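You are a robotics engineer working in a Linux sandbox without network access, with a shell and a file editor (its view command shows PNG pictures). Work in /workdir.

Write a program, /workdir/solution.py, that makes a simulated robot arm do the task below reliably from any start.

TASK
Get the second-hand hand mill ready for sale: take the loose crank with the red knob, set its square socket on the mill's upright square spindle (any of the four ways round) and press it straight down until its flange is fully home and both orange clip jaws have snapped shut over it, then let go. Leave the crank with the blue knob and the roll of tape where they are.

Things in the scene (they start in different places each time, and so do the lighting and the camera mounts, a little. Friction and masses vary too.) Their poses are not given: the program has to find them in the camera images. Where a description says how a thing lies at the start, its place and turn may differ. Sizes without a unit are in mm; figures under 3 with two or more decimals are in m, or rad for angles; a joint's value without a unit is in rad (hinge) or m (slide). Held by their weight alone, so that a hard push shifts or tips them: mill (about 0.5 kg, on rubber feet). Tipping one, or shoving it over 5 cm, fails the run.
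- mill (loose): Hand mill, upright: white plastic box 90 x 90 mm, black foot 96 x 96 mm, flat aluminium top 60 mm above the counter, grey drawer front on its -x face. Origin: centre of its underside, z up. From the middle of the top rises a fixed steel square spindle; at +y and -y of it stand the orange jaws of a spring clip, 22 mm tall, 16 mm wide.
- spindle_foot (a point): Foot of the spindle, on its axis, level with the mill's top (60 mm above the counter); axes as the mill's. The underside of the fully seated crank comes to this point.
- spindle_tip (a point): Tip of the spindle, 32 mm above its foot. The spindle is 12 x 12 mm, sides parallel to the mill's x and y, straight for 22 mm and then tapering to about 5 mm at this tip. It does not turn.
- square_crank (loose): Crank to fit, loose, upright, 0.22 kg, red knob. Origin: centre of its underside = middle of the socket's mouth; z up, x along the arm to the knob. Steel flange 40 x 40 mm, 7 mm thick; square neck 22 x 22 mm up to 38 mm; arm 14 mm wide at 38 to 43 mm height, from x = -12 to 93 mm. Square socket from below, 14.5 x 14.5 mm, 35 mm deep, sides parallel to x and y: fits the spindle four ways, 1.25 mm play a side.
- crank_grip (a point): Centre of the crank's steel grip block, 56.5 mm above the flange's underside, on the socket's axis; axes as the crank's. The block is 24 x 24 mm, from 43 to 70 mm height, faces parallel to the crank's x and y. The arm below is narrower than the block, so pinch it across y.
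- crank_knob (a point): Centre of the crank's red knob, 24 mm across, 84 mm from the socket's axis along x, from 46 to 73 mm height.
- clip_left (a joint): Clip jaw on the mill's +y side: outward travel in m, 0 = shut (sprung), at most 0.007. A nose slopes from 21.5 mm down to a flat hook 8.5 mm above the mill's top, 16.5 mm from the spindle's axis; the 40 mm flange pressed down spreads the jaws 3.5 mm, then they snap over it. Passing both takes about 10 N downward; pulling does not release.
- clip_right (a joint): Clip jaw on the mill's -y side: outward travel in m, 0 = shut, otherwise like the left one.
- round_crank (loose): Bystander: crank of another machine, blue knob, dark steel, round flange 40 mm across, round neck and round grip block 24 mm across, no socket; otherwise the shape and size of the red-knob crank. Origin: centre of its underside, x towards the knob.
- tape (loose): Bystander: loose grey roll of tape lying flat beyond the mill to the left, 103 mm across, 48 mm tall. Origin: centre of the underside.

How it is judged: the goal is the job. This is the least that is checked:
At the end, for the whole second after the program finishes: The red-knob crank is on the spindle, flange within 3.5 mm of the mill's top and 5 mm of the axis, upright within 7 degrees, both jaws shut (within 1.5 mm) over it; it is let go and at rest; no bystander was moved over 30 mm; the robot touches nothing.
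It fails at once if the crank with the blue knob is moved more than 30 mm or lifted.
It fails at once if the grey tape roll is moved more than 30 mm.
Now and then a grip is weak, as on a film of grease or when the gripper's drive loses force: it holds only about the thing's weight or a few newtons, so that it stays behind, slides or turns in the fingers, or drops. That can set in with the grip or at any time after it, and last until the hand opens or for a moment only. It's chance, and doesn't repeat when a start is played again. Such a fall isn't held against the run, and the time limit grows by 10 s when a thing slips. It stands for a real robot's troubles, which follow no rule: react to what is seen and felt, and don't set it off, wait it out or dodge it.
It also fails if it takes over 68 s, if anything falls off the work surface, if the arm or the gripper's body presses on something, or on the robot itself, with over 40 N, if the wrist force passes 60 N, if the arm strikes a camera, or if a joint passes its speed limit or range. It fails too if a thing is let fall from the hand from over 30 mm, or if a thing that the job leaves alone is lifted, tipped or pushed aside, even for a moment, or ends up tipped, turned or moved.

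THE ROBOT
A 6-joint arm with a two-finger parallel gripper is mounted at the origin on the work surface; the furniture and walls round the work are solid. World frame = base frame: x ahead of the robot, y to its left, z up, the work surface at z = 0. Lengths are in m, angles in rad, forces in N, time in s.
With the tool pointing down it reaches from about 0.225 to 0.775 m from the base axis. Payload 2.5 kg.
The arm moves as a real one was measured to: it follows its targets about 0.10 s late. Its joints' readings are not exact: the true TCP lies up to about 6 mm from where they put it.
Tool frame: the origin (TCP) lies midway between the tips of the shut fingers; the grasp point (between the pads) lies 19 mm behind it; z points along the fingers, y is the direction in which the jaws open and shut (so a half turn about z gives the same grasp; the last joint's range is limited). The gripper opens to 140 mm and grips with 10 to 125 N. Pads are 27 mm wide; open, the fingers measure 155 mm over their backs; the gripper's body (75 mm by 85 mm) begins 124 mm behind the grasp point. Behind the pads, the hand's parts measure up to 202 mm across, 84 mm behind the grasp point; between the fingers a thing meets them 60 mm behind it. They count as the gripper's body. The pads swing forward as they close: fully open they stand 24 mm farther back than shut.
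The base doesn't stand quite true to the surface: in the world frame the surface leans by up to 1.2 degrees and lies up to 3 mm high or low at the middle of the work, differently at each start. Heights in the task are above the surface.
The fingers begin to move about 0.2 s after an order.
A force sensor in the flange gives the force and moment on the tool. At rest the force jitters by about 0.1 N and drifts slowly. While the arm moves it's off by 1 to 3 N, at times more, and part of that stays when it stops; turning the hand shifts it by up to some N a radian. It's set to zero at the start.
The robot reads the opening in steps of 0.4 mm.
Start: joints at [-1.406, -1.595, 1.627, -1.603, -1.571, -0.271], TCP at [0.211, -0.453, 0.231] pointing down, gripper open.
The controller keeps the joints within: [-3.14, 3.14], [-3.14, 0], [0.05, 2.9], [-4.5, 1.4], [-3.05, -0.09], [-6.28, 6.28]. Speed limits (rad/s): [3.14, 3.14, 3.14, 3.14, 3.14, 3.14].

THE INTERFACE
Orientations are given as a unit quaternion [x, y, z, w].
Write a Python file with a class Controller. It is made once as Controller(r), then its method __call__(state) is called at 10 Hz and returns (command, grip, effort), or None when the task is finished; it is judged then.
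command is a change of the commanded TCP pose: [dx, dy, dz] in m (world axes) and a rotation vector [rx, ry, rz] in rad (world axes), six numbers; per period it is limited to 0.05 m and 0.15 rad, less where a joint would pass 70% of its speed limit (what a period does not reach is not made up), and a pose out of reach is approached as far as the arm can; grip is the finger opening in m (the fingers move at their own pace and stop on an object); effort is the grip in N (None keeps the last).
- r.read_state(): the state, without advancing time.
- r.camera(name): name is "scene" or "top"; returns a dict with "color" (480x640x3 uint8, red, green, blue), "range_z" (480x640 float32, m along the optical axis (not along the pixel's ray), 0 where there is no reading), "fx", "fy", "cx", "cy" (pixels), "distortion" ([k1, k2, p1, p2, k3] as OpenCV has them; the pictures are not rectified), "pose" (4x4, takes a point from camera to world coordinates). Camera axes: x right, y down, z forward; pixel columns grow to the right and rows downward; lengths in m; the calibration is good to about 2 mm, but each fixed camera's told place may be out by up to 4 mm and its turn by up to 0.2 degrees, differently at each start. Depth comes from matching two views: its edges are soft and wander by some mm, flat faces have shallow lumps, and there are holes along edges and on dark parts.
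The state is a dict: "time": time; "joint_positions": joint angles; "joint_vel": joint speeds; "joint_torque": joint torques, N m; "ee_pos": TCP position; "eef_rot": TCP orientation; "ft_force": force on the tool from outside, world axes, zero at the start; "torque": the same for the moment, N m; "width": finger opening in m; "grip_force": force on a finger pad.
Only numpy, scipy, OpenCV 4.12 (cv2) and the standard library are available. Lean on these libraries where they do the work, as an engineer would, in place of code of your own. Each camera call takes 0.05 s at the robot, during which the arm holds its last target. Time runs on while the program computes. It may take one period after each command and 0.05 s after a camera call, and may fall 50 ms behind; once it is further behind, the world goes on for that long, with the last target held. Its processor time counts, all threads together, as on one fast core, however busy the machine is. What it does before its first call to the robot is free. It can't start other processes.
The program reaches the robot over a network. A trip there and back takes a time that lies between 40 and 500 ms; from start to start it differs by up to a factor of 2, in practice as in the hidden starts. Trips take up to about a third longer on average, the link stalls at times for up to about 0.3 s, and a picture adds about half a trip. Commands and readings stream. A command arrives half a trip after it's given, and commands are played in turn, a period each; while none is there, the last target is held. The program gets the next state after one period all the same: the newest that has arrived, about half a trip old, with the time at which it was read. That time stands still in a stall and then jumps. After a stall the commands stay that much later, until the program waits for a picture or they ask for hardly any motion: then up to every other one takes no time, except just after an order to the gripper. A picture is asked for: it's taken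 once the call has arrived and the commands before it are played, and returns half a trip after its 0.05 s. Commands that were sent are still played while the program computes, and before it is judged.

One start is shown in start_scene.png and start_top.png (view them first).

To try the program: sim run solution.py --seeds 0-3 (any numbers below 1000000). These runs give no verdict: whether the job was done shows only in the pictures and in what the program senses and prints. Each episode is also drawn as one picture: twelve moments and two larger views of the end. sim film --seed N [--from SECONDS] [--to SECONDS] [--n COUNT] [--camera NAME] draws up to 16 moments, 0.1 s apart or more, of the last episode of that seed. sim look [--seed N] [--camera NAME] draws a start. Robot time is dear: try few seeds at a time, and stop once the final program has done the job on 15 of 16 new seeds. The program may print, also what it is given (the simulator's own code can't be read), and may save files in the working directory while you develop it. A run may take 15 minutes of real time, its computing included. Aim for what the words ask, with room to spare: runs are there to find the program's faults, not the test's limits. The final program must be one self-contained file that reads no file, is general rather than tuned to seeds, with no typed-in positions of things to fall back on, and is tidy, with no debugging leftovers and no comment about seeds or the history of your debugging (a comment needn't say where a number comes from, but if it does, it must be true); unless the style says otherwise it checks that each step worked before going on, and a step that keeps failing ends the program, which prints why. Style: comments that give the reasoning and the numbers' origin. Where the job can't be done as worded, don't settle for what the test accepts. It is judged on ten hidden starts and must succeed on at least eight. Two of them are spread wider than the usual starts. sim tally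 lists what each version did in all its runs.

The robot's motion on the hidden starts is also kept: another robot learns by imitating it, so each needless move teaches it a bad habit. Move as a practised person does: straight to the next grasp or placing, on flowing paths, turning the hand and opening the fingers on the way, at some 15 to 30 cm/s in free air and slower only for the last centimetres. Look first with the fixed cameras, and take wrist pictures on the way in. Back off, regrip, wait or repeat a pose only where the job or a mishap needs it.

View /workdir/start_scene.png

View /workdir/start_top.png

```bash
cd /workdir; ls -la; sim --help; sim run --help; sim look --help; sim film --help; nproc; python3 -V
```

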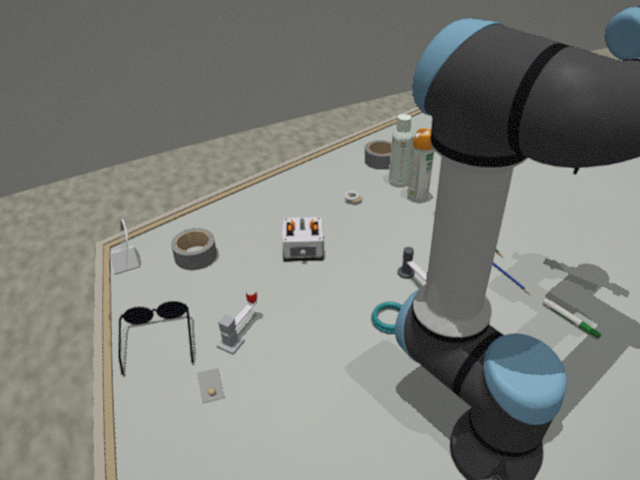

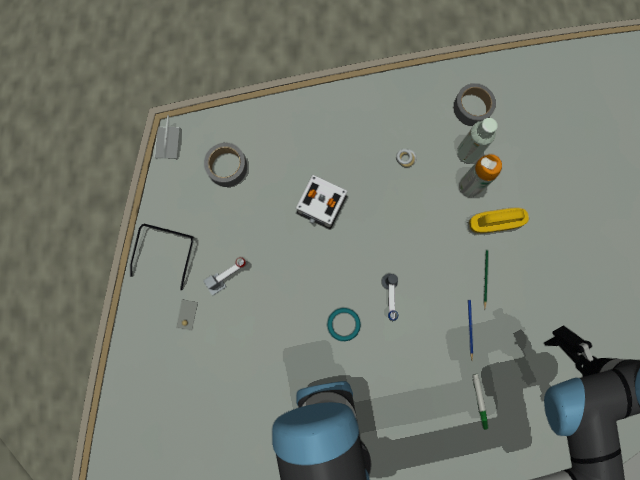

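```text
total 792
drwxr-xr-x  3 agent agent   4096 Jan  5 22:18 .
drwxr-xr-x 23 root  root    4096 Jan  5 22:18 ..
drwxr-xr-x  2 agent agent   4096 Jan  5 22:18 pics
-rw-r--r--  1 agent agent 484546 Jan  1  1970 start_scene.png
-rw-r--r--  1 agent agent 311227 Jan  1  1970 start_top.png
usage: sim [-h] {run,look,film,tally} ...

positional arguments:
  {run,look,film,tally}

options:
  -h, --help            show this help message and exit
usage: sim run [-h] [--seeds SEEDS] [--film] program

positional arguments:
  program

options:
  -h, --help     show this help message and exit
  --seeds SEEDS
  --film
usage: sim look [-h] [--seed SEED] [--camera CAMERA]

options:
  -h, --help       show this help message and exit
  --seed SEED
  --camera CAMERA
usage: sim film [-h] [--seed SEED] [--from START] [--to STOP] [--n N]
                [--camera CAMERA]

options:
  -h, --help       show this help message and exit
  --seed SEED
  --from START
  --to STOP
  --n N
  --camera CAMERA
4
Python 3.13.15
```

```bash
cd /workdir; mkdir -p data; cat > grab.py <<'E'
import numpy as np, pickle, os, time
class Controller:
    def __init__(s, r): s.r=r
    def __call__(s, st):
        d={'state':st,'top':[],'scene':[]}
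        for i in range(3):
            for c in ('top','scene'):
                d[c].append(s.r.camera(c))
        n=len(os.listdir('/workdir/data'))
        pickle.dump(d,open(f'/workdir/data/s{n}.pkl','wb'))
        print(n, st['time'], s.r.read_state()['time'])
        if n==0:
            print(st)
        for c in ('top','scene'):
            if n<2: print({k:v for k,v in d[c][0].items() if k not in('color','range_z')})
        return None
E
time sim run grab.py --seeds 0-11; ls pics data
```

```text
seed 0: ran (2.37 s)
  peaks (forces smoothed over 0.04 s; joint_speed as a share of its limit): {'wrist_N': 0.03, 'joint_speed': 0.0}
  printed:
    3 0.0 1.025
seed 1: ran (2.43 s)
  peaks (forces smoothed over 0.04 s; joint_speed as a share of its limit): {'wrist_N': 0.05, 'joint_speed': 0.0}
  printed:
    2 0.0 1.0833
seed 2: ran (2.31 s)
  peaks (forces smoothed over 0.04 s; joint_speed as a share of its limit): {'wrist_N': 0.03, 'joint_speed': 0.0}
  printed:
    0 0.0 0.975
    {'time': 0.0, 'joint_positions': array([-1.40628 , -1.5945  ,  1.627212, -1.6035  , -1.570812, -0.271284]), 'joint_vel': array([-0.00062062, -0.00101413,  0.0014623 ,  0.00097596,  0.00120617,
           -0.00202235]), 'joint_torque': array([-3.11588657e-01, -2.19467486e+01, -2.37559739e+01, -2.71431213e+00,
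           -2.10188733e-02, -2.32513553e-02]), 'ee_pos': array([ 0.21107823, -0.45326505,  0.23119296]), 'eef_rot': array([ 8.43248498e-01, -5.37523926e-01, -8.61178399e-06,  2.14088636e-06]), 'ft_force': array([0., 0., 0.]), 'torque': array([-0.00016457,  0.00155744,  0.00117446]), 'grip_force': 0.0, 'width': 0.13986}
    {'fx': 574.2569907782673, 'fy': 574.2569907782673, 'cx': 317.9937937213852, 'cy': 238.23701956638118, 'distortion': array([-0.18766123,  0.        ,  0.        ,  0.        ,  0.        ]), 'pose': array([[-2.87671675e-02, -9.86933271e-01,  1.58540747e-01,
             3.07800937e-01],
           [-9.99370486e-01,  3.16913315e-02,  1.59465080e-02,
             7.10002912e-04],
           [-2.07625067e-02, -1.57982208e-01, -9.87223653e-01,
             1.40199071e+00],
           [ 0.00000000e+00,  0.00000000e+00,  0.00000000e+00,
             1.00000000e+00]])}
    {'fx': 520.1272593389883, 'fy': 520.1272593389883, 'cx': 316.1394544823322, 'cy': 235.02139254274556, 'distortion': array([-0.12621497,  0.        ,  0.        ,  0.        ,  0.        ]), 'pose': array([[-0.50170335, -0.54620992,  0.67078199, -0.24292042],
           [-0.86495433,  0.32765449, -0.38012701,  0.43632126],
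           [-0.01215559, -0.77090678, -0.63683199,  0.79756501],
           [ 0.        ,  0.        ,  0.        ,  1.        ]])}
seed 3: ran (2.35 s)
  peaks (forces smoothed over 0.04 s; joint_speed as a share of its limit): {'wrist_N': 0.02, 'joint_speed': 0.0}
  printed:
    1 0.0 1.0083
    {'fx': 574.2569907782673, 'fy': 574.2569907782673, 'cx': 317.9937937213852, 'cy': 238.23701956638118, 'distortion': array([-0.18766123,  0.        ,  0.        ,  0.        ,  0.        ]), 'pose': array([[-0.01229857, -0.98660165,  0.16268352,  0.30051296],
           [-0.99985742,  0.01401659,  0.00941691,  0.01158873],
           [-0.01157101, -0.16254451, -0.98663336,  1.39220238],
           [ 0.        ,  0.        ,  0.        ,  1.        ]])}
    {'fx': 520.1272593389883, 'fy': 520.1272593389883, 'cx': 316.1394544823322, 'cy': 235.02139254274556, 'distortion': array([-0.12621497,  0.        ,  0.        ,  0.        ,  0.        ]), 'pose': array([[-0.47898993, -0.54700013,  0.68655626, -0.24692157],
           [-0.87780754,  0.29423805, -0.37799192,  0.4540373 ],
           [ 0.00475066, -0.78371859, -0.62109791,  0.78405668],
           [ 0.        ,  0.        ,  0.        ,  1.        ]])}
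seed 4: ran (2.43 s)
  peaks (forces smoothed over 0.04 s; joint_speed as a share of its limit): {'wrist_N': 0.02, 'joint_speed': 0.0}
  printed:
    6 0.0 1.0833
seed 5: ran (2.3 s)
  peaks (forces smoothed over 0.04 s; joint_speed as a share of its limit): {'wrist_N': 0.02, 'joint_speed': 0.0}
  printed:
    4 0.0 0.9583
seed 6: ran (2.19 s)
  peaks (forces smoothed over 0.04 s; joint_speed as a share of its limit): {'wrist_N': 0.02, 'joint_speed': 0.0}
  printed:
    5 0.0 0.8583
seed 7: ran (2.45 s)
  peaks (forces smoothed over 0.04 s; joint_speed as a share of its limit): {'wrist_N': 0.05, 'joint_speed': 0.0}
  printed:
    7 0.0 1.1083
seed 8: ran (2.19 s)
  peaks (forces smoothed over 0.04 s; joint_speed as a share of its limit): {'wrist_N': 0.03, 'joint_speed': 0.0}
  printed:
    11 0.0 0.8667
seed 9: ran (2.33 s)
  peaks (forces smoothed over 0.04 s; joint_speed as a share of its limit): {'wrist_N': 0.02, 'joint_speed': 0.0}
  printed:
    10 0.0 0.9917
seed 10: ran (2.16 s)
  peaks (forces smoothed over 0.04 s; joint_speed as a share of its limit): {'wrist_N': 0.06, 'joint_speed': 0.0}
  printed:
    8 0.0 0.825
seed 11: ran (2.23 s)
  peaks (forces smoothed over 0.04 s; joint_speed as a share of its limit): {'wrist_N': 0.02, 'joint_speed': 0.0}
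  printed:
    9 0.0 0.8917
12 run
data:
s0.pkl
s1.pkl
s10.pkl
s11.pkl
s2.pkl
s3.pkl
s4.pkl
s5.pkl
s6.pkl
s7.pkl
s8.pkl
s9.pkl

pics:

real	0m24.417s
user	0m0.025s
sys	0m0.007s
```

```bash
cd /workdir; mkdir d; i=0; for n in 3 2 0 1 6 4 5 7 11 10 8 9; do mv data/s$n.pkl d/s$i.pkl; i=$((i+1)); done
cat > v.py <<'E'
import pickle,cv2,numpy as np
for c in ('top','scene'):
    ims=[pickle.load(open(f'd/s{i}.pkl','rb'))[c][0]['color'][...,::-1] for i in range(12)]
    cv2.imwrite(f'pics/{c}.png',np.vstack([np.hstack(ims[i:i+3]) for i in range(0,12,3)]))
E
python3 v.py; python3 -c "import matplotlib"
```

View /workdir/pics/top.png

View /workdir/pics/scene.png

```text
Traceback (most recent call last):
  File "<string>", line 1, in <module>
    import matplotlib
ModuleNotFoundError: No module named 'matplotlib'
```

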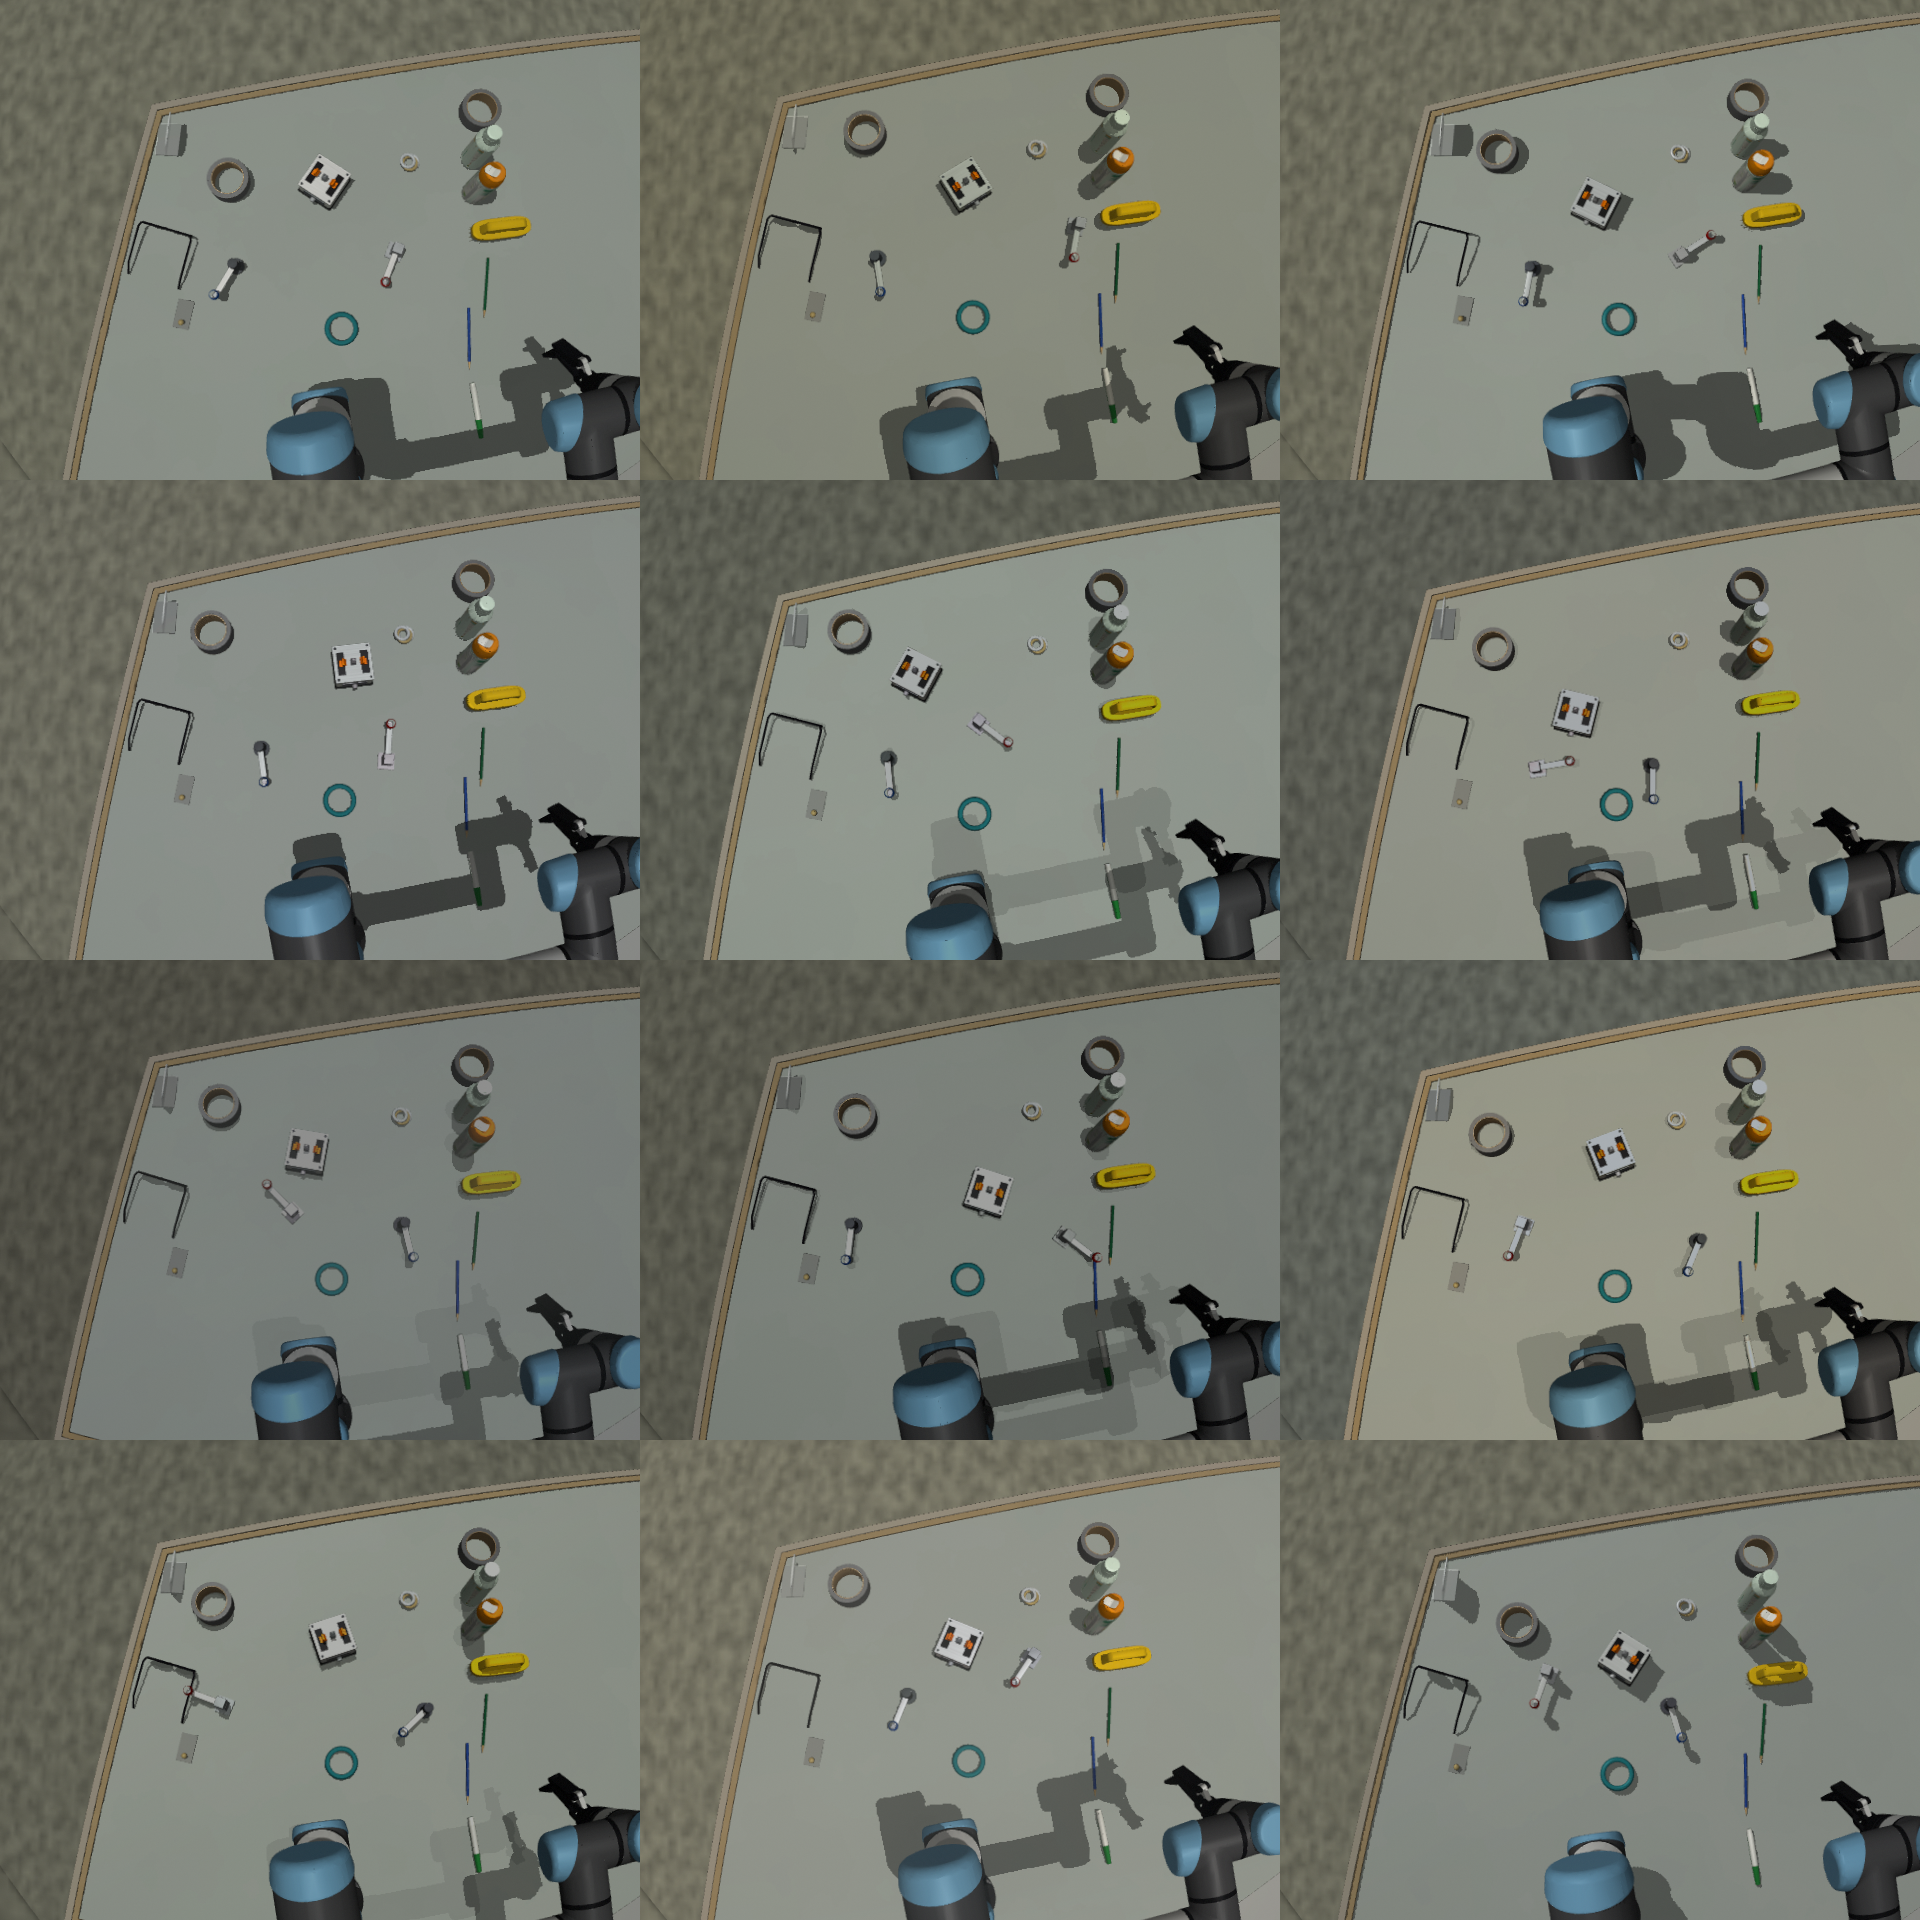

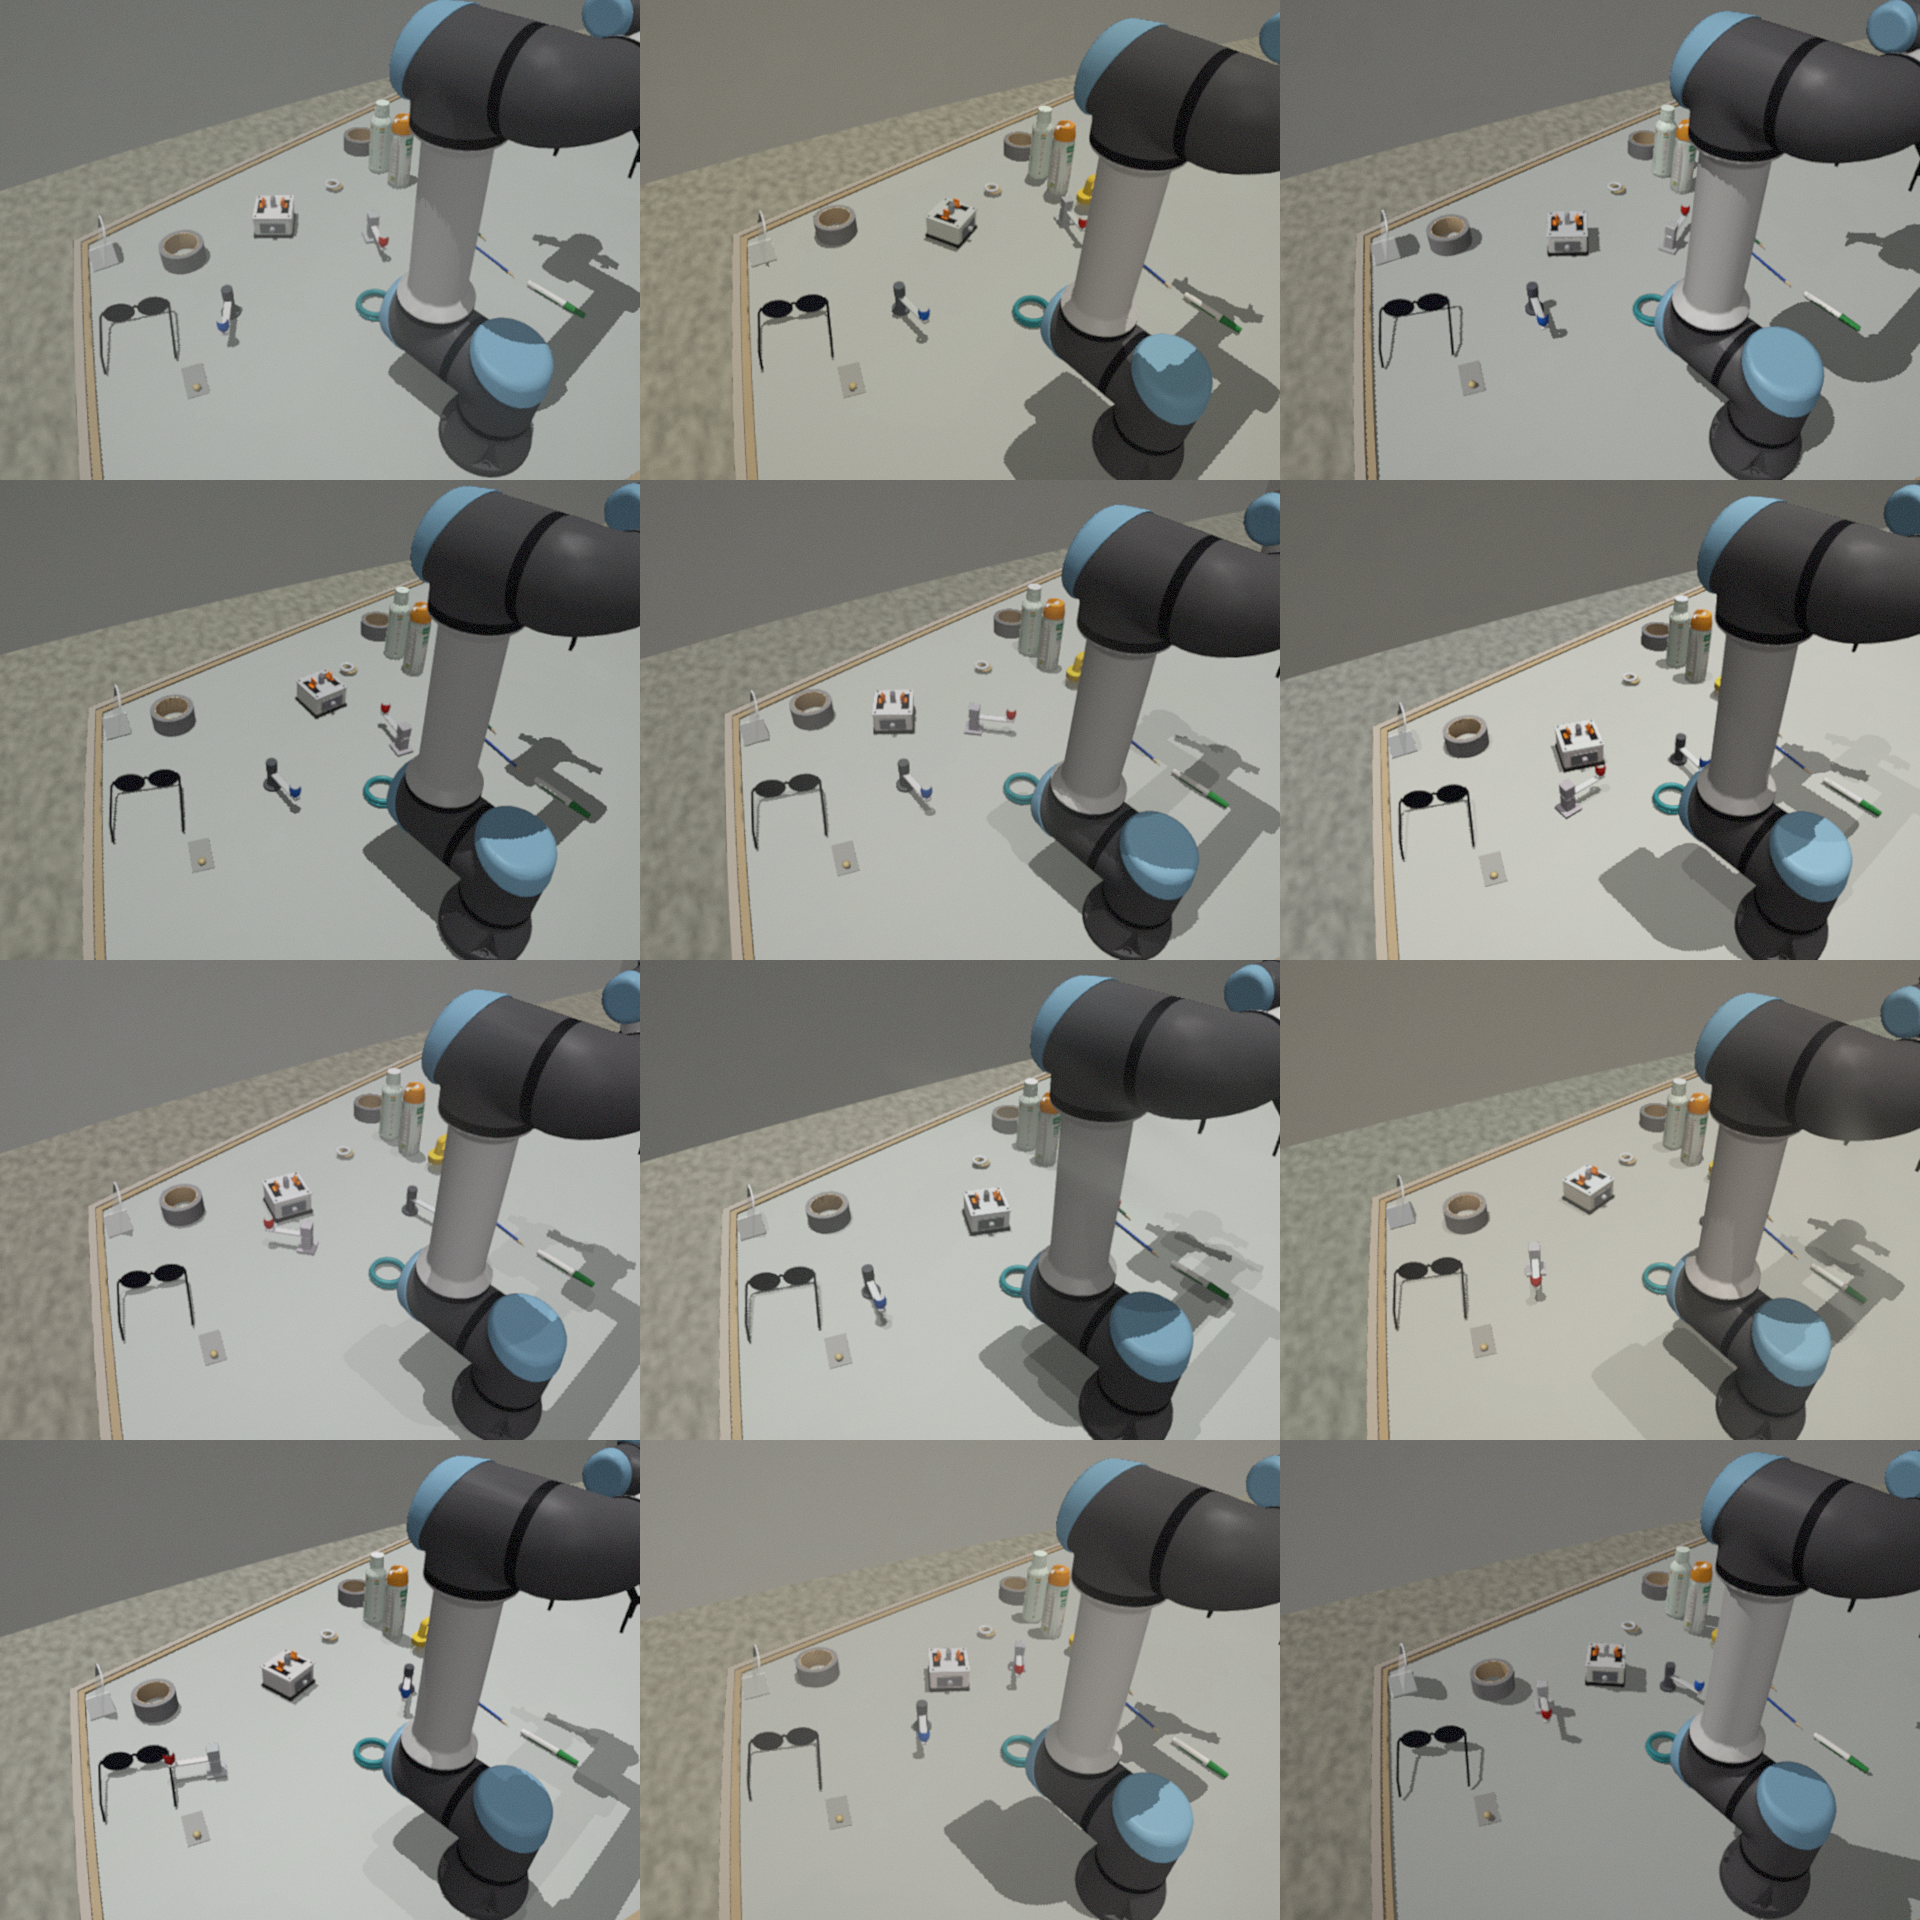

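```bash
cd /workdir; cat > v2.py <<'E'
import pickle,cv2,numpy as np
def cloud(c):
    K=np.array([[c['fx'],0,c['cx']],[0,c['fy'],c['cy']],[0,0,1]])
    u,v=np.meshgrid(np.arange(640.),np.arange(480.))
    n=cv2.undistortPoints(np.stack([u,v],-1).reshape(-1,1,2),K,c['distortion']).reshape(480,640,2)
    z=c['range_z']
    P=np.dstack([n*z[...,None],z])@c['pose'][:3,:3].T+c['pose'][:3,3]
    return P
rows=[]
for s,cam,pts in [(0,'top',[(325,182),(392,263)]),(6,'top',[(307,192),(282,240)]),(11,'top',[(345,217),(262,247)]),(0,'scene',[(274,214),(378,232)]),(6,'scene',[(288,235),(290,275)])]:
    d=pickle.load(open(f'd/s{s}.pkl','rb'));c=d[cam][0];P=cloud(c)
    m=(abs(P[...,2])<.02)&(c['range_z']>0)&(P[...,0]>.2)&(P[...,0]<.7)&(abs(P[...,1])<.35)
    Q=P[m]
    for _ in range(4):
        A=np.c_[Q[:,:2],np.ones(len(Q))];k=np.linalg.lstsq(A,Q[:,2],rcond=None)[0];e=Q[:,2]-A@k;Q=Q[abs(e)<2.5*e.std()]
    print(k,e.std(),np.std((c['range_z']-d[cam][1]['range_z'])[m&(d[cam][1]['range_z']>0)]),np.std((c['color'].astype(float)-d[cam][1]['color'])[m]))
    h=P[...,2]-P[...,:2]@k[:2]-k[2]
    H=cv2.applyColorMap(np.clip((h+.01)*2400,0,255).astype('u1'),cv2.COLORMAP_TURBO);H[c['range_z']==0]=0
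    r=[]
    for x,y in pts:
        for im in (c['color'][...,::-1],H): r.append(cv2.resize(im[y-36:y+36,x-36:x+36],None,fx=5,fy=5,interpolation=cv2.INTER_NEAREST))
    rows.append(np.hstack(r))
cv2.imwrite('pics/z.png',np.vstack(rows))
E
python3 v2.py
```

View /workdir/pics/z.png

```text
[-0.00074474  0.0112383  -0.00062942] 0.003272744336453464 0.0045600617 0.7281202990070649
[-0.01289186  0.00205819  0.01431176] 0.003316176468225517 0.0044905785 0.7512581967207447
[ 0.00530373 -0.00686934 -0.00699801] 0.003246397289078421 0.004417832 0.7505072011390244
[-0.00324131  0.01660718  0.00207398] 0.0020512117669386487 0.0036773449 2.260842326896175
[-0.01437056  0.0031831   0.01257925] 0.0020383407063296857 0.0036265282 2.0462695876945722
```

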